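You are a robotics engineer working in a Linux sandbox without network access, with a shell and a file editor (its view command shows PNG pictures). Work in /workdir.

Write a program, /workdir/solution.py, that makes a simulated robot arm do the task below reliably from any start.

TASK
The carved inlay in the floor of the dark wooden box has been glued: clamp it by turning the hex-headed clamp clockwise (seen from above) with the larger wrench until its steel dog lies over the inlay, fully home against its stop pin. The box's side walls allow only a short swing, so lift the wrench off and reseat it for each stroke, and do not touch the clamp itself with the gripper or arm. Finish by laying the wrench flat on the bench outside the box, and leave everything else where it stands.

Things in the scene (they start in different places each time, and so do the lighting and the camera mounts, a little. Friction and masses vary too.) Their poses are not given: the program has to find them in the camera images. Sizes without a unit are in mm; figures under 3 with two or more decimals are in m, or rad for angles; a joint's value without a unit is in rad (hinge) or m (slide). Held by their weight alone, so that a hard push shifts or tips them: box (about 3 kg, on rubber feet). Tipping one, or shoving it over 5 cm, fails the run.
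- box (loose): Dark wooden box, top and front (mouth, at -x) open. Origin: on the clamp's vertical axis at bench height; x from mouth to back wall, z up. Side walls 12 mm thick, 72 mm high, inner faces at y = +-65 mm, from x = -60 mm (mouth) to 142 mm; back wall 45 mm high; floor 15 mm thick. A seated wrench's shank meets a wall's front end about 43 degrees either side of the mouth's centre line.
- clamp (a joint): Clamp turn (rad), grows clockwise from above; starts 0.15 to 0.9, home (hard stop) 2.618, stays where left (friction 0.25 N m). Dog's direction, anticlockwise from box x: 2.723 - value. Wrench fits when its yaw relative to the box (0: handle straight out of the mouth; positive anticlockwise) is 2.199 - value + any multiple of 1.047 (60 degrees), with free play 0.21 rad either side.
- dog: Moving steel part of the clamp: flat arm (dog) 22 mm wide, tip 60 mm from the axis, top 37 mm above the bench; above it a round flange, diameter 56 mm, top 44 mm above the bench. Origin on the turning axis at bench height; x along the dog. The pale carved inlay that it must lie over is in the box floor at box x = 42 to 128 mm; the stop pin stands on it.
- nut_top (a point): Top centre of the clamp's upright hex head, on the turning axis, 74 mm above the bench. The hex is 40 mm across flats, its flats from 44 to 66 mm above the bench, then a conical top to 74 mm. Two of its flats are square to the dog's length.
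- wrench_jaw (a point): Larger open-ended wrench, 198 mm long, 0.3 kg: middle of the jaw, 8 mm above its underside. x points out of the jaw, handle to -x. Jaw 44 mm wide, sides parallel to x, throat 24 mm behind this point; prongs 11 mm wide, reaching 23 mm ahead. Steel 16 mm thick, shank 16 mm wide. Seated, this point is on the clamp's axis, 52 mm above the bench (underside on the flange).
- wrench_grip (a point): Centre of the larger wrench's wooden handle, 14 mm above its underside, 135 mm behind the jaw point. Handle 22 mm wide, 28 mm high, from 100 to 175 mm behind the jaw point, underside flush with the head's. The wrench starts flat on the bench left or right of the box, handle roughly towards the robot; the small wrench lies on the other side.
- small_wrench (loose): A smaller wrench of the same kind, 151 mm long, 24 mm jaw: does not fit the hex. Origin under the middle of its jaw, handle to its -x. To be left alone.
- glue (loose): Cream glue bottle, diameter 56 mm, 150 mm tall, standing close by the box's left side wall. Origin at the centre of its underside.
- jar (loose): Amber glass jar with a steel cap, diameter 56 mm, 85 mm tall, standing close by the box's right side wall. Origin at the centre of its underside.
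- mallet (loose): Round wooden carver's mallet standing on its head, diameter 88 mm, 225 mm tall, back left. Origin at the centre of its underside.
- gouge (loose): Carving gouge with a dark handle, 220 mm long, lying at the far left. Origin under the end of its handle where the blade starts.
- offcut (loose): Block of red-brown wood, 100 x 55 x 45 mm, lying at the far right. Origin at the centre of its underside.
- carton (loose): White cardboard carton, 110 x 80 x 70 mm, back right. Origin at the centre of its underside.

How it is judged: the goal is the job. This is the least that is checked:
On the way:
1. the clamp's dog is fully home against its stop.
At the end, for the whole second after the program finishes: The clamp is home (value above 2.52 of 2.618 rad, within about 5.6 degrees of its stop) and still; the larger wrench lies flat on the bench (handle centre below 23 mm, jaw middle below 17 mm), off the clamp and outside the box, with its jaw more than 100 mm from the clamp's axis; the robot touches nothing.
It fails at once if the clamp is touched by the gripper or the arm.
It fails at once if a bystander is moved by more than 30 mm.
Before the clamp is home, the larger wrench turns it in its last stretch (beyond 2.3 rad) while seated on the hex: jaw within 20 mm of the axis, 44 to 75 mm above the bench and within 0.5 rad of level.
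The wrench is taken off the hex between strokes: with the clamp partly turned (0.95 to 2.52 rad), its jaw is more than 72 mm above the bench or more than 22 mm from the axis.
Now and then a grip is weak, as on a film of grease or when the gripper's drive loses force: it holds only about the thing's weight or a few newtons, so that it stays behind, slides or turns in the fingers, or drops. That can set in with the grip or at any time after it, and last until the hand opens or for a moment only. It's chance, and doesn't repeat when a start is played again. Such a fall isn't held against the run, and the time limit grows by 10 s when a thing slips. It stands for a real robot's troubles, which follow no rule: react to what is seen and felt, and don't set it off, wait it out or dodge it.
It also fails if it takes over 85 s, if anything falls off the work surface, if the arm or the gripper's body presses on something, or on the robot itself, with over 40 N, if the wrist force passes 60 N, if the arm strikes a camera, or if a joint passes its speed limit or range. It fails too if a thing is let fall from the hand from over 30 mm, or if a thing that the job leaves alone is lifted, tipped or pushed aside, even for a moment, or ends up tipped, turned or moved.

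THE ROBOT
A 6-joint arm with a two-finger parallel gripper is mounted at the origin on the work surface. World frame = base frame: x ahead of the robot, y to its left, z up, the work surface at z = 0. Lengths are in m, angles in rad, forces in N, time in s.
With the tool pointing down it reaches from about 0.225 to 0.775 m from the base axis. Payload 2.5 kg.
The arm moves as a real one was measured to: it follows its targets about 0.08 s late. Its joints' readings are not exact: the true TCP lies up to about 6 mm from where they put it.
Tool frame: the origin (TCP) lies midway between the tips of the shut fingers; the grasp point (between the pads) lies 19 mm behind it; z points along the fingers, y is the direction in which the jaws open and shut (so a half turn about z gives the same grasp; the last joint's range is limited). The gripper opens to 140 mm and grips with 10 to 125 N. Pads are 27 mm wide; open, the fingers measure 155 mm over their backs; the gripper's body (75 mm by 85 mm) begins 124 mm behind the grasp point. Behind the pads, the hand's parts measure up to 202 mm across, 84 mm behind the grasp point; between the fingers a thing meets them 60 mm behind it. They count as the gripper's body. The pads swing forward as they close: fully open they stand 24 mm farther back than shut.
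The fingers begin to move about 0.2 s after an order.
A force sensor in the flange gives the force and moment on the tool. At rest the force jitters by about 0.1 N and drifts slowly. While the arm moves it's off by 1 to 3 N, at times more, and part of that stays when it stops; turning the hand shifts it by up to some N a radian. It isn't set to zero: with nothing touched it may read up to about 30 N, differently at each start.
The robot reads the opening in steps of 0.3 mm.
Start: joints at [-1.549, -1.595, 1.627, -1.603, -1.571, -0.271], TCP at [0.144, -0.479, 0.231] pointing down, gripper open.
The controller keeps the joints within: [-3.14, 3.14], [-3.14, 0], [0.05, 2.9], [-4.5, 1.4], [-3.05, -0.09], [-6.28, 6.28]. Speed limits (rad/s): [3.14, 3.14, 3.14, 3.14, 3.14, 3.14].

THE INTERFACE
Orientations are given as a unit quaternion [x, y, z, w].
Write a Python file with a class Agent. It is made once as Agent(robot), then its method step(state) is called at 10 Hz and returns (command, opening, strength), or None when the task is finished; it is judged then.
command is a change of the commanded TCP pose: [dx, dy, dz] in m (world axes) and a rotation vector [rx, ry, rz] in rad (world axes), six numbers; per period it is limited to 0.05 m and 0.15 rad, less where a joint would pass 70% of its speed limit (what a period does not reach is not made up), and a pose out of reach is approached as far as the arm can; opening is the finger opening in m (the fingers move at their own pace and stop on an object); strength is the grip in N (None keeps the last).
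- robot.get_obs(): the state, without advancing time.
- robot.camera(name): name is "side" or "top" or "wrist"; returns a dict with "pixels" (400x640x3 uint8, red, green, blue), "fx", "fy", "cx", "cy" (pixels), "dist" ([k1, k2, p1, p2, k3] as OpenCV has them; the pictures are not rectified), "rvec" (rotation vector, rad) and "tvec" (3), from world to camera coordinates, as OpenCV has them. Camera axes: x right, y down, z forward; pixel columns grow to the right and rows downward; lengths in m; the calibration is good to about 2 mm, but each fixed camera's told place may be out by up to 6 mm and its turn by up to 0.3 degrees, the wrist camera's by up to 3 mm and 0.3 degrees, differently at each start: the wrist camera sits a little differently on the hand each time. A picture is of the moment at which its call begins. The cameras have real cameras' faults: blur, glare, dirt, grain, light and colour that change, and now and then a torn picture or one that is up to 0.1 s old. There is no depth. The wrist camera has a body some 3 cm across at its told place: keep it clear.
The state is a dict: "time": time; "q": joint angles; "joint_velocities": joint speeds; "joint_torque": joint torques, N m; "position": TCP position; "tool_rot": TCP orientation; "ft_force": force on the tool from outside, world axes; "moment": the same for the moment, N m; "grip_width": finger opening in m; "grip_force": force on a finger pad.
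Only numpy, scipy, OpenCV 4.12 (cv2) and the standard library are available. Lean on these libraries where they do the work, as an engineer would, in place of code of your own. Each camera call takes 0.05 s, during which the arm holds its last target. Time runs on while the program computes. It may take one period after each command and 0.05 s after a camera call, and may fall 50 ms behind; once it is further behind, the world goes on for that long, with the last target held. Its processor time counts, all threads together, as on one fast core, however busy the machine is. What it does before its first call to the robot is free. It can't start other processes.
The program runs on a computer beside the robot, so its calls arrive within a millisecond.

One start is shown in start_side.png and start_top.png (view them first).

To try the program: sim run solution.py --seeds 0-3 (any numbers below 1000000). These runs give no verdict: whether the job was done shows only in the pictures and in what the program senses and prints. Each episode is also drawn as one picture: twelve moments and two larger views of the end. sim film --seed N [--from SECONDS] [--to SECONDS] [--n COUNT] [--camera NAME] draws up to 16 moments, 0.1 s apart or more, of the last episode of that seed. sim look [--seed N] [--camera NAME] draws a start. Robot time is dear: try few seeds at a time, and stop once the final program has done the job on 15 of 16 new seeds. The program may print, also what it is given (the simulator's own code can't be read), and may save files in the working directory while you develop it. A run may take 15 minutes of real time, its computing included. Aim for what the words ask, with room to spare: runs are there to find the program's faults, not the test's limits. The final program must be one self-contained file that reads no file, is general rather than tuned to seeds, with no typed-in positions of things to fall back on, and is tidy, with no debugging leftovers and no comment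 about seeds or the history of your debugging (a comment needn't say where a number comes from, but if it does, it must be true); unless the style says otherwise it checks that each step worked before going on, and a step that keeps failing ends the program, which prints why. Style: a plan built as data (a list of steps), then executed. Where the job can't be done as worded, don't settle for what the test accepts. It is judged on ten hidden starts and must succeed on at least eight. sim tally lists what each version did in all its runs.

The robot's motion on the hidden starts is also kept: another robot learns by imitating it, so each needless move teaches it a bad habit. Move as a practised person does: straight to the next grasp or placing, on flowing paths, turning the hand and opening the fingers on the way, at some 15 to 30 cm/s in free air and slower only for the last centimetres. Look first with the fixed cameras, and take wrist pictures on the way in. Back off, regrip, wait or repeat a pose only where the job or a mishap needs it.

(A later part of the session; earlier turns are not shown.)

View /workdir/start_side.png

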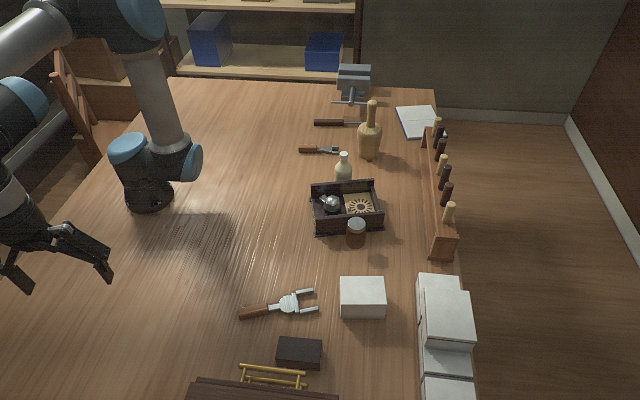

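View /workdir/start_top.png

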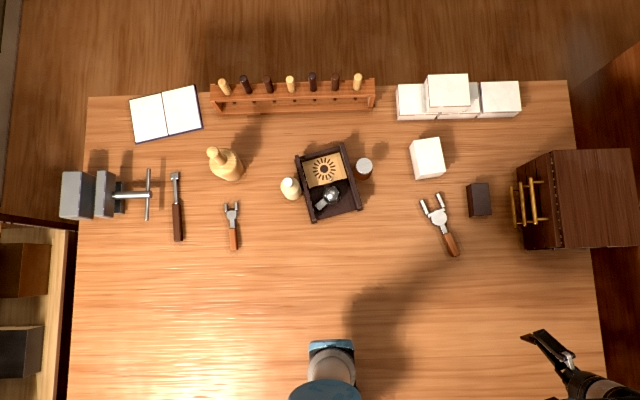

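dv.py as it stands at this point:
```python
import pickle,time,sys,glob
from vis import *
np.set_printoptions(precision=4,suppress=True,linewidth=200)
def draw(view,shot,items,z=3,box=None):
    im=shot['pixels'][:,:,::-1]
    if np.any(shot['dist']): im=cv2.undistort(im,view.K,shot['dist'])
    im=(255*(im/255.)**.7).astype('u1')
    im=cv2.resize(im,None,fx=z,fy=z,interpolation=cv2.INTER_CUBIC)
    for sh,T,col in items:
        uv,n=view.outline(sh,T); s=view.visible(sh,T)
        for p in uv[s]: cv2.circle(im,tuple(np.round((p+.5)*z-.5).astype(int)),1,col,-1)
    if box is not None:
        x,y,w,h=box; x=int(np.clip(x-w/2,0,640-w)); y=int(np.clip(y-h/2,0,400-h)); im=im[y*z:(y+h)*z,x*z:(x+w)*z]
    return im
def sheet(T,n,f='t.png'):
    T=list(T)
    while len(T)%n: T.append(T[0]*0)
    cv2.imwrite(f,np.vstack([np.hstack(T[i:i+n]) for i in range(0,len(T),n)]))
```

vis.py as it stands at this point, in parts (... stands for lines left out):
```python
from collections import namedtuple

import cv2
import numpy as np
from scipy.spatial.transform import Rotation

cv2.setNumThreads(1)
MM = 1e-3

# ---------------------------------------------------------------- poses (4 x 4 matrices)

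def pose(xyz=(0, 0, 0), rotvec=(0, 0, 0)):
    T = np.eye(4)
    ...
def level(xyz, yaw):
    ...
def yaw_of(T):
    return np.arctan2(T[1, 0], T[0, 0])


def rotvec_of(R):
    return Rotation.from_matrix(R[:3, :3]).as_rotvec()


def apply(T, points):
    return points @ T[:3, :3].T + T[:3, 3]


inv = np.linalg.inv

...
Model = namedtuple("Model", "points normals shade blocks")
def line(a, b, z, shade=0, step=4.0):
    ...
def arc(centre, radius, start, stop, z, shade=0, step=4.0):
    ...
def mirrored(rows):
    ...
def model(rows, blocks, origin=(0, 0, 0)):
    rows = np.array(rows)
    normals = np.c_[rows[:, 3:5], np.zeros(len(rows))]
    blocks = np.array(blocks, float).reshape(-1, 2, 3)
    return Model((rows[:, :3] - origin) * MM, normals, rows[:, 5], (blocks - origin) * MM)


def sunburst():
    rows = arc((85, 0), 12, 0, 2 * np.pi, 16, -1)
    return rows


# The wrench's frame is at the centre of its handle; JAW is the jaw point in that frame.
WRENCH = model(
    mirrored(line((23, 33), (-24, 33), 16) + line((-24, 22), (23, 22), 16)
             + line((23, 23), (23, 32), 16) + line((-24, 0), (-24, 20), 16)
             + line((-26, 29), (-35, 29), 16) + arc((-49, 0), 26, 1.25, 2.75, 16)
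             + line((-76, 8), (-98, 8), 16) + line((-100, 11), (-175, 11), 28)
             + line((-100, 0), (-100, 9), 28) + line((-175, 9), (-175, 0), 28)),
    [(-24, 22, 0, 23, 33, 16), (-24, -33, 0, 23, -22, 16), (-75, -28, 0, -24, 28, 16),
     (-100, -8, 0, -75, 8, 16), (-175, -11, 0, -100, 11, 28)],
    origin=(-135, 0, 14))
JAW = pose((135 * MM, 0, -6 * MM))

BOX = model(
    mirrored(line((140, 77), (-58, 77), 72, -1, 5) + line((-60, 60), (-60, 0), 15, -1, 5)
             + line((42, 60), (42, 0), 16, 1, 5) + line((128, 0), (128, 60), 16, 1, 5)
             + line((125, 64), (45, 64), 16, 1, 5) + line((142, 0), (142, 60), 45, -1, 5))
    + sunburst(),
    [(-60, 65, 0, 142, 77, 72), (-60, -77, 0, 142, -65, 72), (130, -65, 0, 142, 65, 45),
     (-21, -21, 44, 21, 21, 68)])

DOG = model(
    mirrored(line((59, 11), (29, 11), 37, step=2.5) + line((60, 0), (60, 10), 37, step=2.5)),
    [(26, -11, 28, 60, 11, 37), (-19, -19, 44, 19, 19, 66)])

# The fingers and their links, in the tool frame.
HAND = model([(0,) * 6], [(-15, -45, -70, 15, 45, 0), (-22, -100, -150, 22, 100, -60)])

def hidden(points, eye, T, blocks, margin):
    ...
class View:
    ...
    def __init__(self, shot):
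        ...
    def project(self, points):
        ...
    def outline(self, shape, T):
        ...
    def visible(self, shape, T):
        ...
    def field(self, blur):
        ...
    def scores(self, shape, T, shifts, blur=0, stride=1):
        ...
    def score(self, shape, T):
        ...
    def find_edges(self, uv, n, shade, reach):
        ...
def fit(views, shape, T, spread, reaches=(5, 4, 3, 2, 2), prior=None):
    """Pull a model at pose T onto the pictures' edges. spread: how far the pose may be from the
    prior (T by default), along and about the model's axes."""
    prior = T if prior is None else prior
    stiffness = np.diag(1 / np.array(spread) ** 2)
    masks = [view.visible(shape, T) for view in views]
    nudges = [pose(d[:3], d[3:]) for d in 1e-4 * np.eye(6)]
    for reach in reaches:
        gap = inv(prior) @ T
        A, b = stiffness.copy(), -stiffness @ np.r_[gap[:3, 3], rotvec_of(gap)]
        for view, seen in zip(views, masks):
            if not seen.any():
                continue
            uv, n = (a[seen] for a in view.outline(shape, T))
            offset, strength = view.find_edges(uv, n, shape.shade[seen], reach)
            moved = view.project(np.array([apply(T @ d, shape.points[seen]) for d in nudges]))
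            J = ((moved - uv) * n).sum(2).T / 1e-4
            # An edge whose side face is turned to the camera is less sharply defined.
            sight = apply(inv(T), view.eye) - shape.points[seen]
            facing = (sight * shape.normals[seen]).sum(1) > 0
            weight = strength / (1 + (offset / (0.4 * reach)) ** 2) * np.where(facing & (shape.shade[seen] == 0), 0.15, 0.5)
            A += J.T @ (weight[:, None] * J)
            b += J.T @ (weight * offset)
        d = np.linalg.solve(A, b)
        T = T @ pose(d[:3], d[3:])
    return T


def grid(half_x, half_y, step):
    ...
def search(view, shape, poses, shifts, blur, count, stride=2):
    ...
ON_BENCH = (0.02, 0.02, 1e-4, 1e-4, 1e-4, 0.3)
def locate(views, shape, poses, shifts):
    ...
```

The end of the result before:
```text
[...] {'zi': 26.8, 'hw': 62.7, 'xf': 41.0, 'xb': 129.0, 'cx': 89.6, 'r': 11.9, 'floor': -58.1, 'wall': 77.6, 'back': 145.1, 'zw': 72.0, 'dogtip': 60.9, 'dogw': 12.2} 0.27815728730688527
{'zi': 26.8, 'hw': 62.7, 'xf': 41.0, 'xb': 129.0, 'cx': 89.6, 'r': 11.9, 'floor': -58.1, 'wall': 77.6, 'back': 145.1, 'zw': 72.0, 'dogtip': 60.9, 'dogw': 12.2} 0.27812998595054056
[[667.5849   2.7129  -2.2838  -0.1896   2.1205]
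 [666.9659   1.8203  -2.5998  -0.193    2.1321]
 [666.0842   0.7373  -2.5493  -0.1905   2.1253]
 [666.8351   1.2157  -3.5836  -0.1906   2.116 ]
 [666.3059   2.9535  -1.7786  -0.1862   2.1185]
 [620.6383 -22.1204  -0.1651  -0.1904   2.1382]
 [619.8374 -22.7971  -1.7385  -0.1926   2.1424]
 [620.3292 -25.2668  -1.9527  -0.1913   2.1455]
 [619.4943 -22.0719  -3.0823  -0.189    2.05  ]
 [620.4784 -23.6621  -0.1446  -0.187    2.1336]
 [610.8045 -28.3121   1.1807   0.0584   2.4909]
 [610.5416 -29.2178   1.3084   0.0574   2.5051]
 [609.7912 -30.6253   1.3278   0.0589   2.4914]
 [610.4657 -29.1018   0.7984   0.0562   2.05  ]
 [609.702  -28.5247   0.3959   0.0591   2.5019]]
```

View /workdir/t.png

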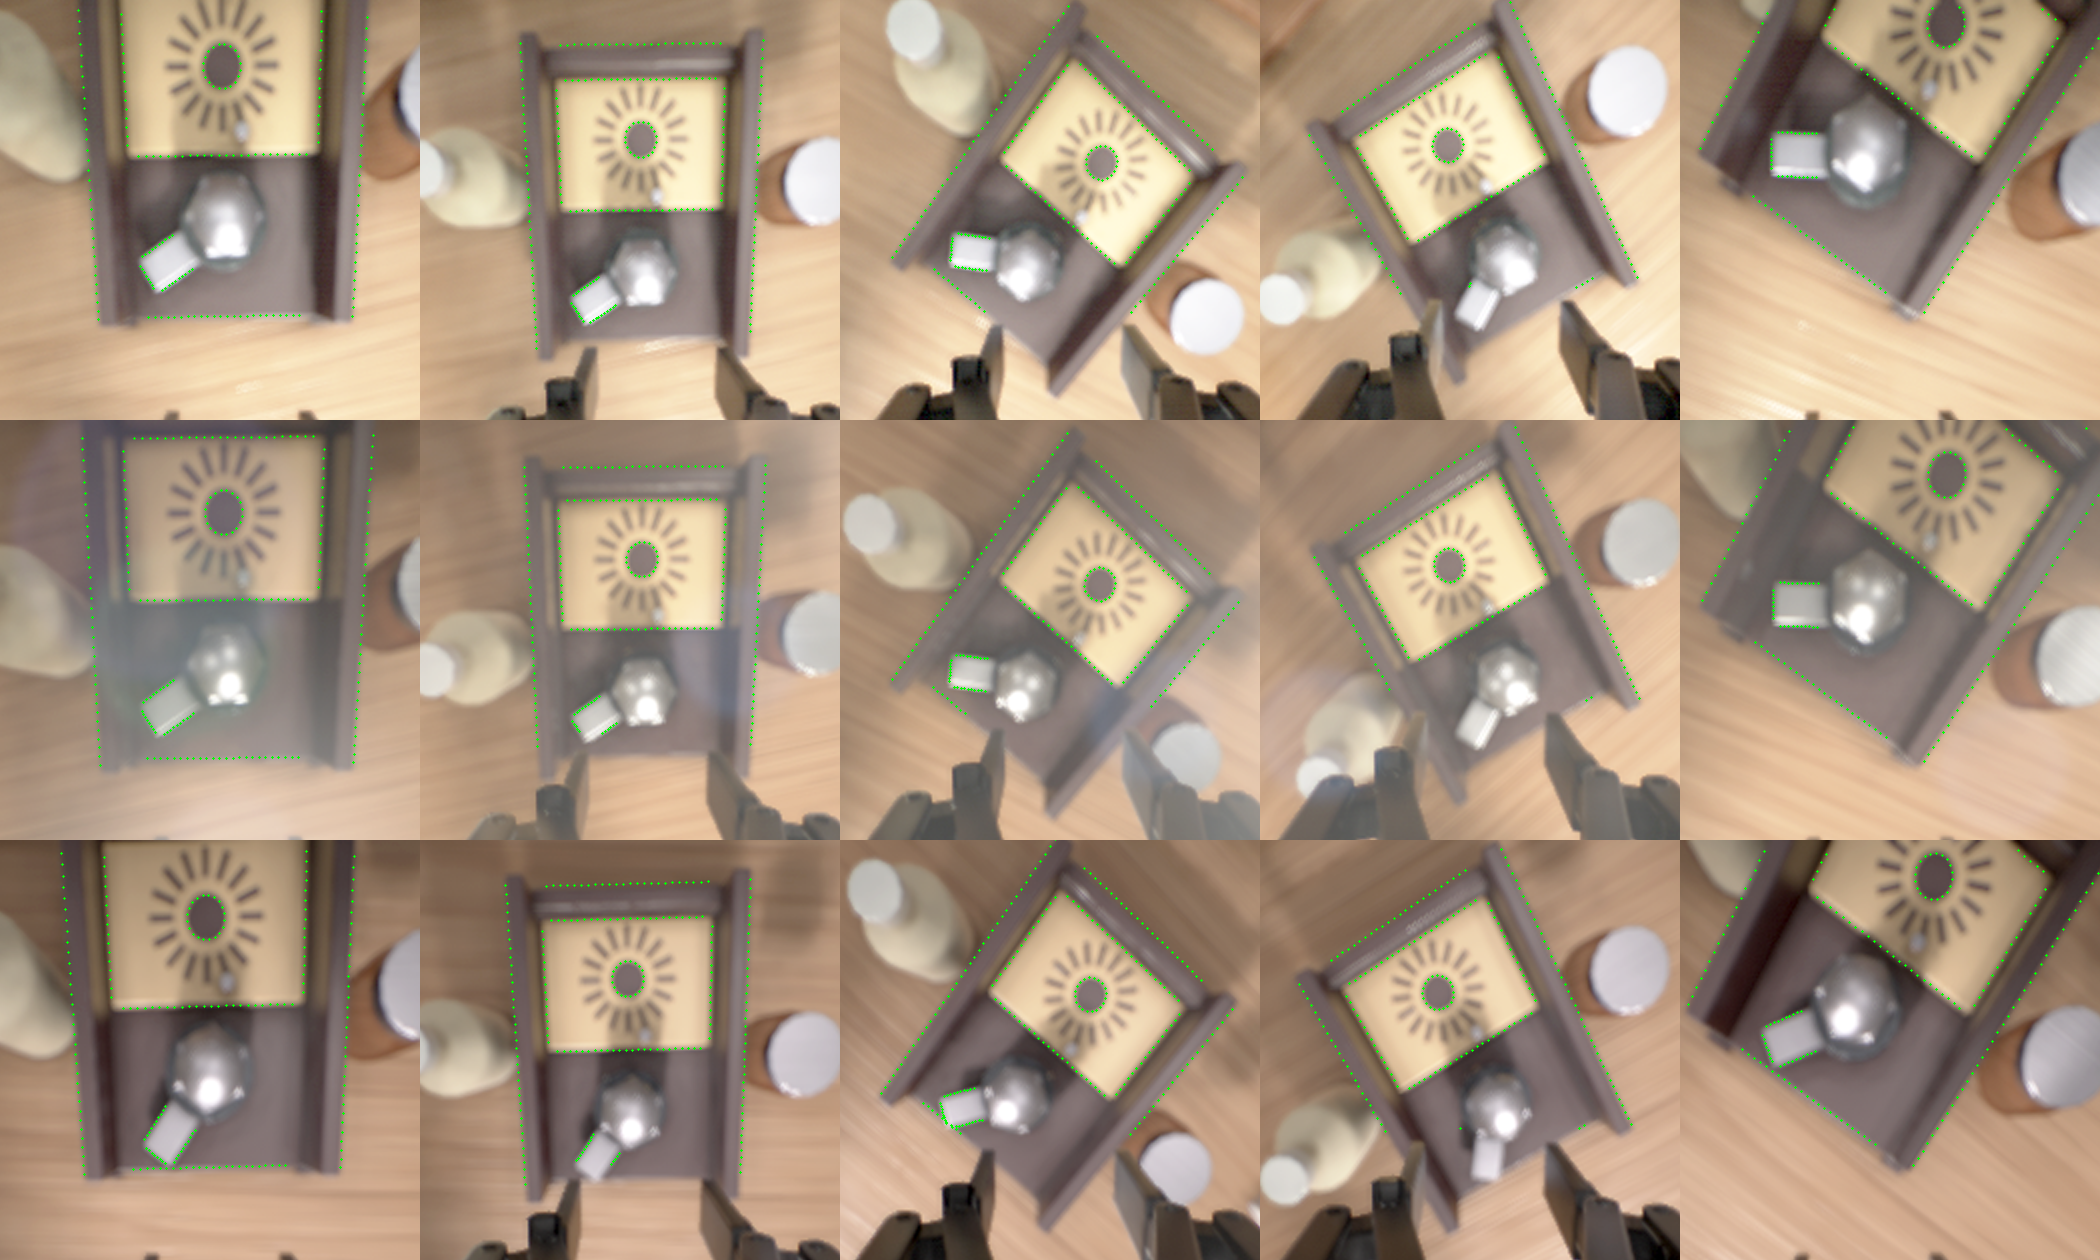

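```bash
cd /workdir; python3 - <<'E'
s=open('vis.py').read()
a=s.index('def sunburst'); b=s.index("# The wrench's frame")
s=s[:a]+'''def sunburst(centre, z):
    """The inlay's dark carving: a disc and sixteen rays."""
    rows = arc(centre, 12, 0, 2 * np.pi, z, -1)
    for angle in np.arange(16) * np.pi / 8:
        out, across = np.array([np.cos(angle), np.sin(angle)]), np.array([-np.sin(angle), np.cos(angle)])
        near, far = centre + 23 * out, centre + 35 * out
        rows += line(near - 2.2 * across, far - 2.2 * across, z, -1, 6)
        rows += line(far + 2.2 * across, near + 2.2 * across, z, -1, 6)
    return rows


'''+s[b:]
a=s.index('BOX = model'); b=s.index("DOG = model")
s=s[:a]+'''BOX = model(
    mirrored(line((140, 77.3), (-58, 77.3), 72, -1, 5) + line((-58.5, 60), (-58.5, 0), 15, -1, 5)
             + line((145, 0), (145, 60), 45, -1, 5) + line((41, 60), (41, 0), 26.5, 1, 5)
             + line((129, 0), (129, 60), 26.5, 1, 5) + line((125, 62.6), (45, 62.6), 26.5, 1, 5))
    + sunburst((89.6, 0), 26.5),
    [(-60, 65, 0, 142, 77, 72), (-60, -77, 0, 142, -65, 72), (130, -65, 0, 142, 65, 45),
     (-20, -20, 44, 20, 20, 68)])

'''+s[b:]
s=s.replace("line((59, 11), (29, 11), 37, step=2.5) + line((60, 0), (60, 10), 37, step=2.5)","line((59, 11.7), (29, 11.7), 37, step=2.5) + line((60.5, 0), (60.5, 10), 37, step=2.5)")
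s=s.replace("[(26, -11, 28, 60, 11, 37), (-19, -19, 44, 19, 19, 66)])","[(26, -11, 28, 60, 11, 37)])")
s=s[:s.index('ON_BENCH')]
s=s.replace("from collections import namedtuple","from collections import Counter, namedtuple").replace("from scipy.spatial","from scipy.interpolate import BSpline\nfrom scipy.spatial")
s=s.replace('''def apply(T''','''def vector_of(T):
    return np.r_[T[:3, 3], rotvec_of(T)]


def blend(A, B, share):
    d = share * vector_of(inv(A) @ B)
    return A @ pose(d[:3], d[3:])


def pitch_of(T):
    """Positive when the x axis dips."""
    return -np.arcsin(T[2, 0])


def apply(T''')
s=s.replace("""        gap = inv(prior) @ T
        A, b = stiffness.copy(), -stiffness @ np.r_[gap[:3, 3], rotvec_of(gap)]""","""        A, b = stiffness.copy(), -stiffness @ vector_of(inv(prior) @ T)""")
head='''"""Turn the clamp in the wooden box home with the larger wrench, then lay the wrench down.

Box, dog and wrench are found by fitting edge models to the camera pictures: roughly with the fixed
cameras, finely with the wrist camera, which sees jaw and box in one picture. The plan is a list of
steps; each checks its result, and after a mishap a new plan is made from how things then stand.
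"""
'''
open('solution.py','w').write(head+s+'''# ---------------------------------------------------------------- finding things

HOME = 2.618            # clamp value at the stop
DOG_AT_ZERO = 2.723     # dog's direction in the box at clamp value 0
FIT_AT_ZERO = 2.199     # wrench yaw in the box that fits the hex at clamp value 0
SIXTH = np.pi / 3
PLAY = 0.21
GOOD_MATCH = 0.35


class Mishap(Exception):
    """A step did not have its result."""


class Slip(Mishap):
    """The wrench has moved in the fingers or left them."""


def locate(views, shape, poses, shifts):
    """Find a thing lying level, in the fixed cameras' pictures: its pose in the clearest view."""
    best = (0, None)
    for guess in [T for view in views for T in search(view, shape, poses, shifts, 1.5, 3)]:
        fits = [fit([view], shape, guess, (0.02, 0.02, 1e-4, 1e-4, 1e-4, 0.3), (4, 4, 3, 2, 1.5))
                for view in views]
        matches = np.array([view.score(shape, T) for view, T in zip(views, fits)])
        if matches.mean() > max(best[0], GOOD_MATCH):
            best = (matches.mean(), fits[0 if matches[0] > 0.7 * matches[1] else 1])
    return best[1]


def refind(view, shape, poses, shifts, spread, count=1):
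    """Find a thing near the given poses, in a wrist picture: (pose, match)."""
    fits = [fit([view], shape, T, spread) for T in search(view, shape, poses, shifts, 1.5, count)]
    return max(((T, view.score(shape, T)) for T in fits), key=lambda found: found[1])


def read_clamp(view, box, low, high):
    """The clamp's value between low and high, from where its dog points: (value, match)."""
    view.covers.append((BOX, box, 0))
    dogs = [box @ level((0, 0, 0), DOG_AT_ZERO - value) for value in np.arange(low, high, 0.04)]
    dog = search(view, DOG, dogs, np.zeros((1, 3)), 1.0, 1, stride=1)[0]
    dog = fit([view], DOG, dog, (3e-4, 3e-4, 1e-4, 1e-4, 1e-4, 0.2), (3, 2, 2))
    match = view.score(DOG, dog)
    view.covers.pop()
    return (DOG_AT_ZERO - yaw_of(inv(box) @ dog) + 1) % (2 * np.pi) - 1, match


# ---------------------------------------------------------------- paths

PERIOD = 0.1
ACCELERATION = 0.7
TURN_RADIUS = 0.2       # a turn of one radian counts as this much travel


def spot(x, y, z, yaw):
    """A level pose as a path's control point."""
    return np.array([x, y, z, 0, 0, yaw])


def trajectory(points, tip, speed, arrival):
    """Poses, one per period, along a spline with the given control points (position and rotation
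    vector). The tool, at inv(tip) from these poses, slows for bends and ends at speed `arrival`."""
    k = min(3, len(points) - 1)
    spline = BSpline(np.r_[[0] * k, np.linspace(0, 1, len(points) - k + 1), [1] * k], points, k)
    u = np.linspace(0, 1, 120)
    p = spline(u)
    tool = np.c_[p[:, :3] + Rotation.from_rotvec(p[:, 3:]).apply(inv(tip)[:3, 3]), TURN_RADIUS * p[:, 3:]]
    d = np.diff(tool, axis=0)
    ds = np.maximum(np.linalg.norm(d.reshape(-1, 2, 3), axis=2).max(1), 1e-7)
    s = np.r_[0, np.cumsum(ds)]
    bend = np.linalg.norm(np.diff(d / ds[:, None], axis=0), axis=1) / ds[1:]
    v = np.r_[0, np.sqrt(ACCELERATION / np.maximum(bend, 1e-6)), arrival]
    v = np.minimum(v, np.minimum(speed, arrival + 4 * (s[-1] - s)))
    v = np.sqrt((v ** 2 + 2 * ACCELERATION * np.abs(s[:, None] - s)).min(1))
    t = np.r_[0, np.cumsum(2 * ds / (v[1:] + v[:-1]))]
    n = max(1, round(t[-1] / PERIOD))
    return [pose(q[:3], q[3:]) for q in spline(np.interp(np.arange(1, n + 1) / n * t[-1], t, u))]


# ---------------------------------------------------------------- the job

GRASP = pose((0, 0, -0.005), (np.pi, 0, 0))     # the tool in the wrench's frame
OPEN, FIRM, LOOSE = 0.055, 100, 15
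SENSOR_HEIGHT = 0.25    # force sensor behind the TCP
FAST, CARRY, SWING = 0.30, 0.25, 0.22

# The jaw point in the box's frame.
SEAT_Z, GATE_Z, CLEAR_Z = 0.0535, 0.085, 0.093
STANDOFF = 0.004        # behind the axis, so that the throat clears the hex's corner
SEAT_YAW_MAX, END_YAW, LAST_YAW = 0.68, -0.66, -0.76
REST_DISTANCE = 0.14
STOP_TORQUE = 0.55      # above that of turning

Step = namedtuple("Step", "name action args", defaults=((),))


def on_axis(z, yaw, standoff=STANDOFF):
    return spot(-standoff * np.cos(yaw), -standoff * np.sin(yaw), z, yaw)


def fitting_yaw(value, near):
    """The wrench yaw nearest to `near` that sits square on the hex."""
    return near + (FIT_AT_ZERO - value - near + SIXTH / 2) % SIXTH - SIXTH / 2


def strokes(value):
    """(seating yaw, is it the last) of each stroke from this clamp value to home."""
    while True:
        yaw = fitting_yaw(value, SEAT_YAW_MAX + 0.04 - SIXTH / 2)
        value += max(0, yaw - PLAY - END_YAW)
        last = value > HOME - 0.3
        yield yaw, last
        if last:
            return


class Agent:
    def __init__(self, robot):
        self.robot = robot
        self.state = self.hand = self.target = None
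        self.opening, self.strength = OPEN, FIRM
        self.box = self.wrench = self.value = None
        self.held = None        # the wrench in the tool frame, while it is in the hand
        self.home = False
        self.grip_width = self.steady_load = self.unloaded = None
        self.job = self.execute()

    def step(self, state):
        self.sense(state)
        if self.target is None:
            self.target = self.hand
        target = next(self.job, None)
        if target is None:
            return None
        move = target[:3, 3] - self.target[:3, 3]
        turn = rotvec_of(target @ inv(self.target))
        share = 1 / max(1, np.linalg.norm(move) / 0.045, np.linalg.norm(turn) / 0.14)
        move, turn = share * move, share * turn
        self.target = pose(self.target[:3, 3] + move, rotvec_of(pose(rotvec=turn) @ self.target))
        return np.r_[move, turn], self.opening, self.strength

    # ------------------------------------------------------------ the plan

    def plan(self):
        """The steps that remain, from how things stand."""
        steps = []
        if self.held is None:
            steps.append(Step("pick up the wrench", self.pick))
        if not self.home:
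            for yaw, last in strokes(self.value):
                steps += [Step("bring the jaw over the hex", self.hover, (yaw,)),
                          Step("seat the wrench", self.seat, (yaw,)),
                          Step("turn the clamp", self.turn, (last,))]
        return steps + [Step("lay the wrench down", self.lay), Step("let go", self.leave)]

    def execute(self):
        steps, failures = [Step("survey the bench", self.survey)], Counter()
        while True:
            steps = steps or self.plan()
            step = steps.pop(0)
            try:
                yield from step.action(*step.args)
                if step.action == self.leave:
                    return
            except Mishap as mishap:
                print(f"{self.state['time']:.1f} s, {step.name}: {mishap}")
                failures[step.name] += 1
                if failures[step.name] > 4:
                    print(f"Giving up: could not {step.name}.")
                    if self.held is not None:
                        yield from self.set_down()
                    return
                if isinstance(mishap, Slip):
                    steps = [Step("set the wrench down", self.set_down), Step("find the wrench", self.find_wrench)]
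                elif self.held is None:
                    steps = [step] if self.value is None else [Step("find the wrench", self.find_wrench)]
                else:
                    steps = []

    # ------------------------------------------------------------ senses

    def sense(self, state):
        self.state = state
        self.hand = pose(state["position"], Rotation.from_quat(state["tool_rot"]).as_rotvec())

    def load(self):
        """Force and moment on the tool, in its axes turned upright: x to the jaw, z up."""
        R = (self.hand @ inv(GRASP))[:3, :3]
        return np.r_[self.state["ft_force"] @ R, self.state["moment"] @ R]

    def jaw_load(self):
        """Sideways force, upward force and torque about the vertical at the jaw. They are taken
        from the moments, which are much steadier than the forces."""
        mx, my, mz = (self.load() - self.unloaded)[3:]
        sideways = mx / SENSOR_HEIGHT
        return sideways, -my / JAW[0, 3], mz - JAW[0, 3] * sideways

    def jaw(self):
        """The held wrench's jaw in the box's frame."""
        return inv(self.box) @ self.hand @ self.held @ JAW

    def wrist_view(self):
        self.sense(self.robot.get_obs())
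        view = View(self.robot.camera("wrist"))
        view.covers.append((HAND, self.hand, 0))
        return view

    def see_grip(self):
        """Measure how the wrench sits in the hand. Returns the picture, the wrench masked."""
        for _ in range(2):
            view = self.wrist_view()
            expected = self.hand @ self.held
            poses = [expected @ pose(rotvec=(0, pitch, 0)) for pitch in np.arange(-0.12, 0.25, 0.03)]
            shifts = grid(0.015, 0.006, 0.003) @ expected[:3, :3].T
            wrench, match = refind(view, WRENCH, poses, shifts, (0.01, 0.005, 0.002, 0.01, 0.03, 0.05))
            if match > GOOD_MATCH:
                break
        else:
            raise Slip("the wrench is not seen where the hand held it")
        held = inv(self.hand) @ wrench
        off = vector_of(GRASP @ held)
        if abs(off[0]) > 0.025 or abs(off[4]) > 0.12 or abs(off[5]) > 0.12:
            raise Slip("the wrench has moved in the fingers")
        self.held = held
        view.covers.append((WRENCH, wrench, 0.003))
        return view

    def see_box(self, view):
        """Read the clamp's value from a wrist picture. Returns the box's pose as seen, or None."""
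        poses = [self.box @ level((0, 0, 0), yaw) for yaw in np.arange(-0.08, 0.09, 0.04)]
        box, match = refind(view, BOX, poses, grid(0.024, 0.024, 0.003), (0.02, 0.02, 0.004, 0.004, 0.004, 0.1))
        if match < GOOD_MATCH:
            return None
        value, match = read_clamp(view, box, max(0, self.value - 0.5), min(HOME + 0.1, self.value + 0.5))
        if match > GOOD_MATCH:
            self.value = value
        return level(apply(box, np.array([0, 0, SEAT_Z])) - (0, 0, SEAT_Z), yaw_of(box))

    def feel_grip(self):
        if abs(self.state["grip_width"] - self.grip_width) > 0.003 or self.state["grip_force"] < 0.4 * FIRM:
            raise Slip("the grip has given way")

    def watch_grip(self):
        """In free air: have a look at the wrench if its load on the hand changes."""
        self.feel_grip()
        change = self.load()[3:] - self.steady_load
        self.steady_load = self.steady_load + 0.3 * change
        if np.linalg.norm(change) > 0.15:
            self.see_grip()

    # ------------------------------------------------------------ motions

    def route(self, frame, tip, points, speed, arrival=0.03):
        """Tool targets that lead tip(), a pose in the tool frame, by the control points, given in
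        frame(). Either may be measured anew on the way; the path then bends to suit."""
        anchor, grip = frame(), tip()
        path = trajectory([vector_of(inv(anchor) @ self.target @ grip), *points], grip, speed, arrival)
        for i, local in enumerate(path):
            share = max(0.35, 1 / (len(path) - i))
            anchor, grip = blend(anchor, frame(), share), blend(grip, tip(), share)
            yield anchor @ local @ inv(grip)

    def jaw_route(self, points, speed, arrival=0.03):
        return self.route(lambda: self.box, lambda: self.held @ JAW, points, speed, arrival)

    def hand_route(self, offsets, speed):
        """Move the hand by offsets in world axes, without turning it."""
        start = self.target
        tip = inv(start) @ pose(start[:3, 3])
        return self.route(lambda: pose(start[:3, 3]), lambda: tip, [spot(*d, 0) for d in offsets], speed)

    def settle(self):
        """Wait for the arm to reach its target."""
        for _ in range(6):
            if np.linalg.norm(vector_of(inv(self.target) @ self.hand) * (1, 1, 1, .2, .2, .2)) < 0.0015:
                return
            yield self.target
        self.target = self.hand

    def lift_points(self):
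        """Control points that raise the jaw from where it is to above the hex and the walls."""
        jaw = inv(self.box) @ self.target @ self.held @ JAW
        (x, y, z), yaw = jaw[:3, 3], yaw_of(jaw)
        if z > GATE_Z - 0.008:
            return []
        if self.seated:
            return [on_axis(z, yaw + 0.1), on_axis(z + 0.012, yaw + PLAY), on_axis(GATE_Z, yaw + PLAY),
                    on_axis(CLEAR_Z + 0.002, yaw + PLAY)]
        if x > -0.095 and abs(y) < 0.11:
            back = 0.005 * np.array([np.cos(yaw), np.sin(yaw)])
            return [spot(*((x, y) - back), height, yaw) for height in (z + 0.01, CLEAR_Z, CLEAR_Z + 0.005)]
        return [spot(x, y, z + 0.04, yaw)]

    def carry(self, points, speed):
        """Lift the wrench and carry it by the control points, seeing to the grip once it is up."""
        start = self.jaw()[2, 3]
        rising, self.seated = start < GATE_Z - 0.008, False
        self.steady_load, before = self.load()[3:], self.load()[:3]
        for target in self.jaw_route(points, speed):
            yield target
            if np.linalg.norm(self.load()[:3] - before) > 30:
                raise Slip("the wrench has caught on something")
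            if not rising:
                self.watch_grip()
            elif self.jaw()[2, 3] > min(start + 0.028, GATE_Z - 0.003):
                rising, self.steady_load = False, self.load()[3:]
                self.after_lift(self.see_grip())
            else:
                self.feel_grip()
            self.en_route()

    # ------------------------------------------------------------ the steps
''')
E
```

```bash
cd /workdir; python3 - <<'E'
s=open('solution.py').read()
a=s.index("    def carry(self")
s=s[:a]+'''    def carry(self, points, speed, arrival=0.03):
        """Targets that lift the wrench and carry it by the control points. Once it is up, one
        picture shows how it is held and, off the hex, how far the clamp has turned."""
        path = self.jaw_route(self.lift_points() + points, speed, arrival)
        look_height, was_seated = min(self.jaw()[2, 3] + 0.025, GATE_Z - 0.006), self.seated
        rising, self.seated = self.jaw()[2, 3] < look_height, False
        self.steady_load, before = self.load()[3:], self.load()[:3]
        for target in path:
            yield target
            if np.linalg.norm(self.load()[:3] - before) > 30:
                raise Slip("the wrench has caught on something")
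            if not rising:
                self.watch_grip()
                continue
            self.feel_grip()
            if self.jaw()[2, 3] > look_height:
                rising, self.steady_load = False, self.load()[3:]
                view = self.see_grip()
                if was_seated:
                    self.see_box(view)
                    if self.home and self.value < HOME - 0.07:
                        self.home = False
                        raise Mishap("the dog is short of its stop")

    def lower_to_bench(self, targets):
        """Follow the targets until the bench bears the wrench; whether it did."""
        free = self.load()
        for target in targets:
            yield target
            change = self.load() - free
            if change[2] > 6:
                self.target = blend(self.target, self.hand, 0.3)
                return True
        return False

    def release(self):
        self.opening, self.held, self.seated = OPEN, None, False
        for _ in range(10):
            yield self.target
            if self.state["grip_width"] > 0.035:
                return

    # ------------------------------------------------------------ the steps

    def survey(self):
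        """Find box, dog and wrench with the fixed cameras."""
        yield self.target
        views = [View(self.robot.camera(name)) for name in ("top", "side")]
        self.box = locate(views, BOX, [level((0.6, 0, 0), yaw) for yaw in np.arange(-0.6, 0.61, 0.1)],
                          grid(0.16, 0.2, 0.008))
        self.wrench = locate(views, WRENCH, [level((0.44, 0, 0.014), yaw) for yaw in np.arange(-0.8, 0.81, 0.1)],
                             grid(0.16, 0.48, 0.008))
        if self.box is None or self.wrench is None:
            raise Mishap("box or wrench not found")
        self.value = read_clamp(views[0], self.box, 0.05, 1.0)[0]

    def pick(self):
        handle = inv(GRASP)
        gap = vector_of(inv(self.wrench) @ self.target @ handle)
        points = [spot(0, 0, 0, 0)]
        looked = abs(gap[1]) < 0.012 and abs(gap[5]) < 0.25 and np.linalg.norm(gap[:3]) < 0.05
        if not looked:
            points = [spot(0, 0, 0.12, 0), spot(0, 0, 0.07, 0)] + points
            if gap[2] < 0.08:
                points.insert(0, np.r_[gap[:2], 0.12, gap[3:]])
            else:
                points.insert(0, np.r_[0.35 * gap[:2], 0.17, 0.15 * gap[3:]])
        self.opening, self.strength = OPEN, FIRM
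        before = self.load()
        for target in self.route(lambda: self.wrench, lambda: handle, points, FAST, 0.04):
            yield target
            off = (inv(self.wrench) @ self.hand @ handle)[:3, 3]
            if not looked and np.linalg.norm(off) < 0.115:
                poses = [self.wrench @ level((0, 0, 0), yaw) for yaw in np.arange(-0.15, 0.16, 0.05)]
                wrench, match = refind(self.wrist_view(), WRENCH, poses, grid(0.028, 0.028, 0.004),
                                       (0.02, 0.02, 3e-4, 1e-3, 1e-3, 0.2), 2)
                looked, before = match > GOOD_MATCH, self.load()
                if looked:
                    self.wrench = wrench
                elif off[2] < 0.06:
                    raise Mishap("the wrench is not where it was seen")
            if looked and self.load()[2] - before[2] > 20:
                yield from self.hand_route([(0, 0, 0.05)], CARRY)
                raise Mishap("the fingers have met something")
        self.opening = 0
        for _ in range(12):
            yield self.target
            if self.state["grip_force"] > 0.8 * FIRM or self.state["grip_width"] < 0.005:
                break
        self.grip_width = self.state["grip_width"]
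        if not 0.012 < self.grip_width < 0.027:
            yield from self.release()
            raise Mishap("the handle is not between the fingers")
        self.held = inv(GRASP)

    def hover(self, planned):
        """Carry the jaw to just above the hex, square to its flats, and line it up by sight."""
        yaw = min(planned, SEAT_YAW_MAX)
        jaw = self.jaw()
        (x, y), start = jaw[:2, 3], yaw_of(jaw)
        near = np.hypot(x, y) < 0.06
        points = [on_axis(CLEAR_Z, yaw), on_axis(GATE_Z, yaw)]
        if abs(y) > 0.11:       # round the things that stand beside the box, and in by its mouth
            points = [spot(min(x, -0.13), 0.85 * y, 0.06, start),
                      spot(-0.15, 0.35 * y, CLEAR_Z, (start + yaw) / 2),
                      spot(-0.07, 0, CLEAR_Z + 0.004, yaw)] + points
        elif not near:
            points.insert(0, spot(x, y / 2, CLEAR_Z + 0.004, (start + yaw) / 2))
        for target in self.carry(points, SWING if near else CARRY):
            yield target
            if not near and np.linalg.norm(self.jaw()[:2, 3]) < 0.06:
                near, box = True, self.see_box(self.see_grip())
                self.box = self.box if box is None else box
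        for _ in range(3):
            yield from self.settle()
            box = self.see_box(self.see_grip())
            if box is None:
                yield self.target
                continue
            self.box = box
            yaw = fitting_yaw(self.value, planned)
            if yaw > SEAT_YAW_MAX + 0.09 or abs(yaw - planned) > 0.3:
                raise Mishap("the clamp stands otherwise than planned")
            gate = on_axis(GATE_Z, min(yaw, SEAT_YAW_MAX))
            if np.linalg.norm(self.jaw()[:2, 3] - gate[:2]) < 0.006:
                return
            yield from self.jaw_route([gate], SWING)
        raise Mishap("the jaw cannot be lined up with the hex")

    def seat(self, planned):
        yaw = min(fitting_yaw(self.value, planned), SEAT_YAW_MAX)
        self.unloaded = self.load()
        points = [on_axis(z, yaw) for z in (GATE_Z - 0.002, GATE_Z - 0.006, GATE_Z - 0.012, SEAT_Z)]
        for target in self.jaw_route(points, 0.06):
            yield target
            self.feel_grip()
            if self.jaw_load()[1] > 5 and self.jaw()[2, 3] > SEAT_Z + 0.007:
                raise Mishap("the jaw has landed on top of the hex")
        self.seated = True

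    def turn(self, last):
        """Swing the handle clockwise, giving way so that the jaw stays centred on the hex."""
        yaw = yaw_of(inv(self.box) @ self.target @ self.held @ JAW)
        start_value, square = self.value, fitting_yaw(self.value, yaw)
        stop_yaw = square - PLAY - (HOME - start_value)
        end = stop_yaw - 0.13 if last else END_YAW
        give, rate = np.zeros(3), 0
        while yaw > end + 1e-3:
            left = yaw - (stop_yaw + 0.04 if last else end)
            rate = min(rate + 0.3, 0.9, max(0.2, 3.5 * left))
            yaw = max(end, yaw - rate * PERIOD)
            point = on_axis(SEAT_Z, yaw)
            yield self.box @ level(point[:3], yaw) @ pose(give) @ inv(self.held @ JAW)
            self.feel_grip()
            sideways, upward, torque = self.jaw_load()
            give = np.clip(give + (0, 5e-5 * sideways, 1e-4 * max(0, upward - 1.5)), -0.007, 0.007)
            self.value = float(np.clip(start_value + square - PLAY - yaw_of(self.jaw()), start_value, HOME))
            if torque > STOP_TORQUE:
                self.home = self.value > HOME - 0.2
                break
        self.box = pose(self.box[:3, :3] @ level((0, 0, 0), yaw)[:3, :3] @ give) @ self.box
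        if last and not self.home:
            raise Mishap("the stop was not felt")

    def lay(self):
        """Lay the wrench on the free bench in front of the box, its handle towards the robot."""
        yaw = np.arctan2(self.box[1, 3], self.box[0, 3]) - yaw_of(self.box)
        x, y = -REST_DISTANCE * np.array([np.cos(yaw), np.sin(yaw)])
        jaw = self.jaw()
        if self.clear_of_box(self.box @ jaw):
            x, y, yaw = *jaw[:2, 3], yaw_of(jaw)
            points = [spot(x, y, 0.012, yaw)]
        else:
            points = [spot(0.6 * x, 0.6 * y, CLEAR_Z, yaw), spot(x, y, CLEAR_Z - 0.015, yaw),
                      spot(x, y, 0.04, yaw), spot(x, y, 0.014, yaw)]
        yield from self.carry(points, CARRY)
        yield from self.lower_to_bench(self.jaw_route([spot(x, y, 0.003, yaw)], 0.025))
        self.wrench = self.hand @ self.held

    def clear_of_box(self, jaw):
        x, y = (inv(self.box) @ jaw)[:2, 3]
        return x < -0.115 or abs(y) > 0.19

    def leave(self):
        """Open, rise clear, and see that the wrench lies flat, outside the box."""
        yield from self.release()
        yield from self.hand_route([(0, 0, 0.05)], CARRY)
        yield from self.find_wrench()
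        if abs(pitch_of(self.wrench)) > 0.06 or not self.clear_of_box(self.wrench @ JAW):
            raise Mishap("the wrench does not lie flat outside the box")

    def set_down(self):
        """After a slip: lower the handle to the bench, letting it pivot in the fingers, and open."""
        self.wrench = self.hand @ self.held
        if self.state["grip_width"] > 0.012:
            self.strength = LOOSE
            drop = 0.008 - self.target[2, 3]
            back = np.zeros(3)
            if self.clear_of_box(self.wrench @ JAW):
                back = (np.sqrt(max(0, 0.158 ** 2 - drop ** 2)) - 0.158) * self.wrench[:3, 0] * (1, 1, 0)
            yield from self.lower_to_bench(self.hand_route([back + (0, 0, 0.4 * drop), back + (0, 0, drop)], 0.08))
            self.wrench = self.hand @ self.held
        yield from self.release()

    def find_wrench(self):
        """Find the wrench where it has come to rest, its head perhaps propped on something."""
        centre, heading = self.wrench[:2, 3], yaw_of(self.wrench)
        for reach, turn in ((0.025, 0.2), (0.1, 0.9), (0.15, 3.1)):
            poses = [level((*centre, 0), heading + yaw) @ pose((-0.04, 0, 0), (0, -tilt, 0)) @ pose((0.04, 0, 0.014))
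                     for yaw in np.arange(-turn, turn + 0.01, 0.067) for tilt in np.arange(0, 0.55, 0.1)]
            wrench, match = refind(self.wrist_view(), WRENCH, poses, grid(reach, reach, 0.005),
                                   (0.02, 0.02, 0.003, 0.1, 0.1, 0.2), 4)
            if match > GOOD_MATCH + 0.1:
                tilt = min(0, pitch_of(wrench))
                self.wrench = level(wrench[:3, 3], yaw_of(wrench)) @ pose(rotvec=(0, tilt, 0))
                self.wrench[2, 3] = 0.014 - 0.04 * tilt
                return
            yield from self.hand_route([(0, 0, max(0.02, 0.12 - self.target[2, 3]))], CARRY)
            yield from self.settle()
        raise Mishap("the wrench is not to be seen")
'''
s=s.replace("        self.home = False\n        self.grip","        self.seated = self.home = False\n        self.grip")
s=s.replace("STOP_TORQUE = 0.55      # above that of turning","STOP_TORQUE = 0.9")
s=s.replace("SEAT_YAW_MAX, END_YAW, LAST_YAW = 0.68, -0.66, -0.76","SEAT_YAW_MAX, END_YAW = 0.68, -0.66")
s=s.replace("0.0535, 0.085, 0.093","0.0535, 0.083, 0.092")
open('solution.py','w').write(s)
E
cat > wrap.py <<'E'

# ======== development wrapper
import pickle, time
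np.set_printoptions(precision=3,suppress=True,linewidth=200)
LOG=dict(rows=[],pics=[],ev=[])
_View=View
class View(_View):
    def __init__(s,shot):
        super().__init__(shot); s.rec=dict(shot=shot,t=AG.state['time'],fits=[],hand=AG.hand,step=AG.cur); LOG['pics'].append(s.rec)
_refind=refind;_rc=read_clamp
NAMES={id(WRENCH):'W',id(BOX):'B'}
def refind(view,shape,*a):
    T,m=_refind(view,shape,*a); view.rec['fits'].append((NAMES[id(shape)],T,m)); return T,m
def read_clamp(view,box,*a):
    v,m=_rc(view,box,*a); view.rec['fits'].append(('D',box@level((0,0,0),DOG_AT_ZERO-v),m,v)); return v,m
_Agent=Agent
class Agent(_Agent):
    def __init__(s,r):
        global AG; AG=s; s.cur=''; s.t0=0; s.cnt=Counter(); s.inj=None
        for n in 'survey pick hover seat turn lay leave set_down find_wrench'.split():
            def w(f,n):
                def g(*a):
                    s.cur=n; s.t0=s.state['time']; s.cnt[n]+=1; LOG['ev'].append((s.t0,n,a)); return f(*a)
                return g
            setattr(s,n,w(getattr(s,n),n))
        super().__init__(r)
    def step(s,st):
        if not LOG['rows']: s.key='%d'%(abs(st['ft_force'][0]*1e4+st['ft_force'][1]*1e6)%1e6)
        try: c=super().step(st)
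        except Exception:
            import traceback; print(traceback.format_exc()); c=None
        j=vector_of(s.jaw()) if s.held is not None else np.zeros(6)
        LOG['rows'].append(dict(t=st['time'],step=s.cur,jaw=j,load=s.load(),jl=np.array(s.jaw_load()) if s.unloaded is not None else np.zeros(3),w=st['grip_width'],f=st['grip_force'],hand=s.hand,tg=s.target,v=s.value,box=s.box,held=s.held))
        if c is None or st['time']>83:
            pickle.dump(LOG,open('/workdir/d/log_%s.pk'%s.key,'wb'))
            print('LOG',s.key,'v0 %.2f vend %.3f home'%(LOG['rows'][2]['v'] or 0,s.value or 0),s.home,' '.join('%s@%.1f'%e[:2] for e in LOG['ev']))
            return None
        return INJECT(s,st,c)
def INJECT(s,st,c): return c
E
cat > go.sh <<'E'
cat solution.py wrap.py $2 > dev.py; sim run dev.py --seeds $1 | grep -v drawn
E
cat > lg.py <<'E'
import pickle,sys
from solution import *
from dv import draw,sheet
np.set_printoptions(precision=3,suppress=True,linewidth=200)
L=pickle.load(open('d/log_%s.pk'%sys.argv[1],'rb'))
if len(sys.argv)>2:
  a,b=map(float,sys.argv[2:4])
  for r in L['rows']:
    if a<=r['t']<=b: print('%.2f %-6s'%(r['t'],r['step']),'tcp',(r['hand'][:3,3]*1e3).round(0),'jaw',(r['jaw'][:3]*1e3).round(1),r['jaw'][4:],'F',r['load'][:3].round(1),'M',r['load'][3:].round(2),'jl',r['jl'].round(2),'%.1f %.0f'%(r['w']*1e3,r['f']))
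out=[]
for p in L['pics']:
    if not p['fits'] : continue
    s='%.2f %-6s'%(p['t'],p['step'])
    for f in p['fits']:
        if f[0]=='W': s+=' W %.2f %s'%(f[2],(vector_of(GRASP@inv(p['hand'])@f[1])*1e3).round(1) if p['step'] not in('pick','find_wrench') else (vector_of(f[1])*1e3).round(1))
        if f[0]=='B': s+=' B %.2f %s'%(f[2],(vector_of(f[1])[[0,1,2,5]]*1e3).round(1))
        if f[0]=='D': s+=' D %.2f %.3f'%(f[2],f[3])
    print(s)
    v=View(p['shot']); im=draw(v,p['shot'],[({'W':WRENCH,'B':BOX,'D':DOG}[f[0]],f[1],{'W':(0,255,0),'B':(0,255,255),'D':(0,0,255)}[f[0]]) for f in p['fits']],2,(320,125,240,250)).copy()
    cv2.putText(im,'%.1f %s'%(p['t'],p['step']),(5,490),0,.7,(255,255,255),2); out.append(im)
sheet(out,4 if len(out)<13 else 6)
E
sh go.sh 1
```

```text
seed 1: stopped at 3.87 s: the force at the wrist passed 60 N (3.87 s, 0.21 s of it while the program computed)
  peaks (forces smoothed over 0.04 s; joint_speed as a share of its limit): {'wrist_N': 61.82, 'joint_speed': 0.27}
  printed:
    3.3 s, bring the jaw over the hex: the grip has given way
1 run
```

```bash
cd /workdir; python3 - <<'E'
s=open('wrap.py').read()
s=s.replace("""        if c is None or st['time']>83:
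            pickle.dump(LOG,open('/workdir/d/log_%s.pk'%s.key,'wb'))
""","""        if len(LOG['rows'])==1: s.fh=open('/workdir/d/log_%s.pk'%s.key,'wb'); print('KEY',s.key)
        pickle.dump((LOG['rows'][-1],LOG['pics']),s.fh); LOG['pics']=[]; s.fh.flush()
        if c is None or st['time']>93:
""").replace("'LOG',s.key,","")
open('wrap.py','w').write(s)
s=open('lg.py').read()
s=s.replace("L=pickle.load(open('d/log_%s.pk'%sys.argv[1],'rb'))","from dv import load\nL=load(sys.argv[1])")
open('lg.py','w').write(s)
s=open('dv.py').read().replace('from vis','from solution')+'''
def load(k):
    f=open('d/log_%s.pk'%k,'rb'); L=dict(rows=[],pics=[])
    try:
        while 1: r,p=pickle.load(f); L['rows'].append(r); L['pics']+=p
    except EOFError: return L
'''
open('dv.py','w').write(s)
E
sim film --seed 1 --from 2.4 --to 3.9 --n 12 --camera wrist
```

```text
picture: /workdir/pics/part_0_1.png
```

View /workdir/pics/part_0_1.png

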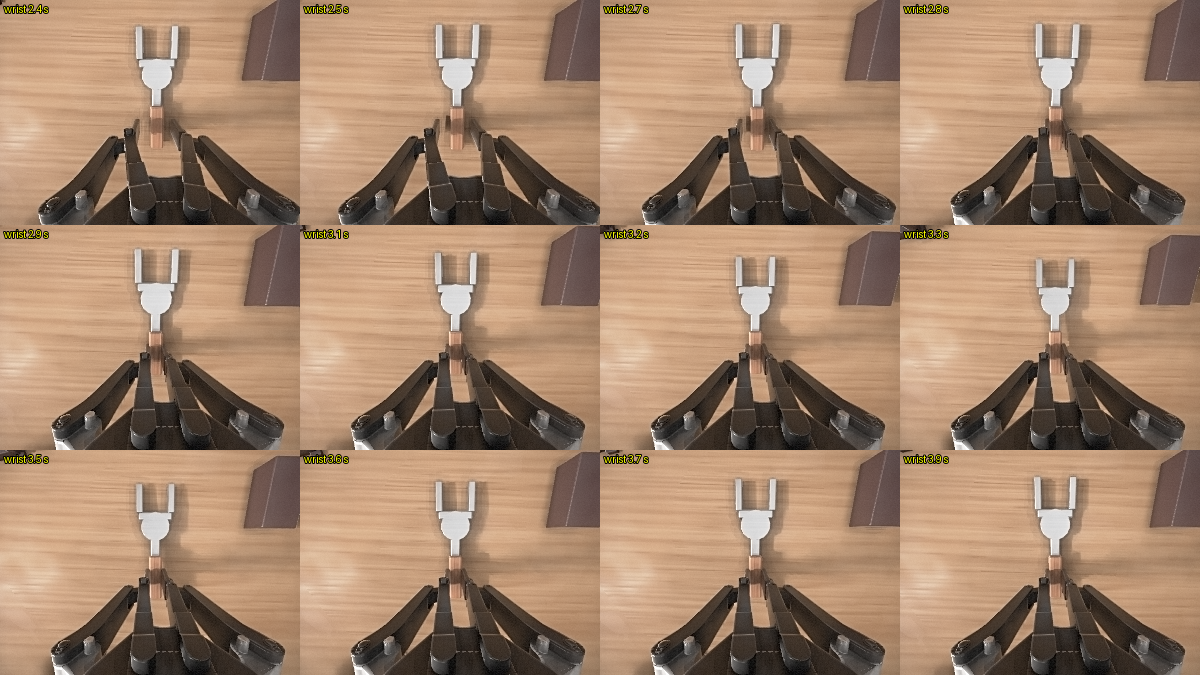

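```bash
cd /workdir; python3 - <<'E'
s=open('solution.py').read()
a=s.index("    def lower_to_bench"); b=s.index("    def release")
s=s[:a]+'''    def lower(self, targets):
        """Follow the targets down until something bears the wrench; whether that happened."""
        free = self.load()[2]
        for target in targets:
            yield target
            if self.load()[2] - free > 5:
                yield self.hand
                return True
            free += 0.2 * (self.load()[2] - free)
        return False

'''+s[b:]
s=s.replace("spot(x, y, 0.04, yaw), spot(x, y, 0.014, yaw)]","spot(x, y, 0.04, yaw), spot(x, y, 0.013, yaw)]")
s=s.replace("yield from self.lower_to_bench(self.jaw_route([spot(x, y, 0.003, yaw)], 0.025))","yield from self.lower(self.jaw_route([spot(x, y, 0.0055, yaw)], TOUCH))")
s=s.replace("yield from self.carry(points, CARRY)","yield from self.carry(points, CARRY, TOUCH)")
s=s.replace("FAST, CARRY, SWING = 0.30, 0.25, 0.22","FAST, CARRY, SWING, TOUCH = 0.30, 0.25, 0.22, 0.015")
a=s.index("            drop = 0.008"); b=s.index("            self.wrench = self.hand @ self.held\n        yield from self.release()")
s=s[:a]+'''            yield self.hand
            height, outside = self.hand[2, 3], self.clear_of_box(self.wrench @ JAW)
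            drop = max(0, height - (0.032 if outside else 0.045))
            # Drawing back keeps the tips of a drooping wrench from being pushed along the bench.
            back = outside * (np.sqrt(max(0, 0.158 ** 2 - drop ** 2)) - 0.158) * self.wrench[:3, 0] * (1, 1, 0)
            if not (yield from self.lower(self.hand_route([back - (0, 0, drop / 2), back - (0, 0, drop)], 0.08))):
                yield from self.lower(self.hand_route([(0, 0, 0.011 - self.target[2, 3])], TOUCH))
'''+s[b:]
open('solution.py','w').write(s)
E
sh go.sh 1
```

```text
seed 1: stopped at 35.52 s: the program stopped with an error, or used up its computing time (35.52 s, 0.22 s of it while the program computed)
  peaks (forces smoothed over 0.04 s; joint_speed as a share of its limit): {'wrist_N': 12.54, 'joint_speed': 0.43}
  printed:
    Traceback (most recent call last):
      File "/workdir/dev.py", line 825, in step
        print('v0 %.2f vend %.3f home'%(LOG['rows'][2]['v'] or 0,s.value or 0),s.home,' '.join('%s@%.1f'%e[:2] for e in LOG['ev']))
                                                                                      ~~~~~~~~^^^^^^^^^^^^^^^^^^^^^^^^^^^^^^^^^^^^
      File "/workdir/dev.py", line 825, in <genexpr>
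        print('v0 %.2f vend %.3f home'%(LOG['rows'][2]['v'] or 0,s.value or 0),s.home,' '.join('%s@%.1f'%e[:2] for e in LOG['ev']))
                                                                                               ~~~~~~~~~^~~~~~
    TypeError: must be real number, not str
    KEY 326873
    19.5 s, turn the clamp: the stop was not felt
    24.4 s, turn the clamp: the stop was not felt
    27.9 s, turn the clamp: the stop was not felt
    31.3 s, turn the clamp: the stop was not felt
    34.8 s, turn the clamp: the stop was not felt
    Giving up: could not turn the clamp.
1 run
```

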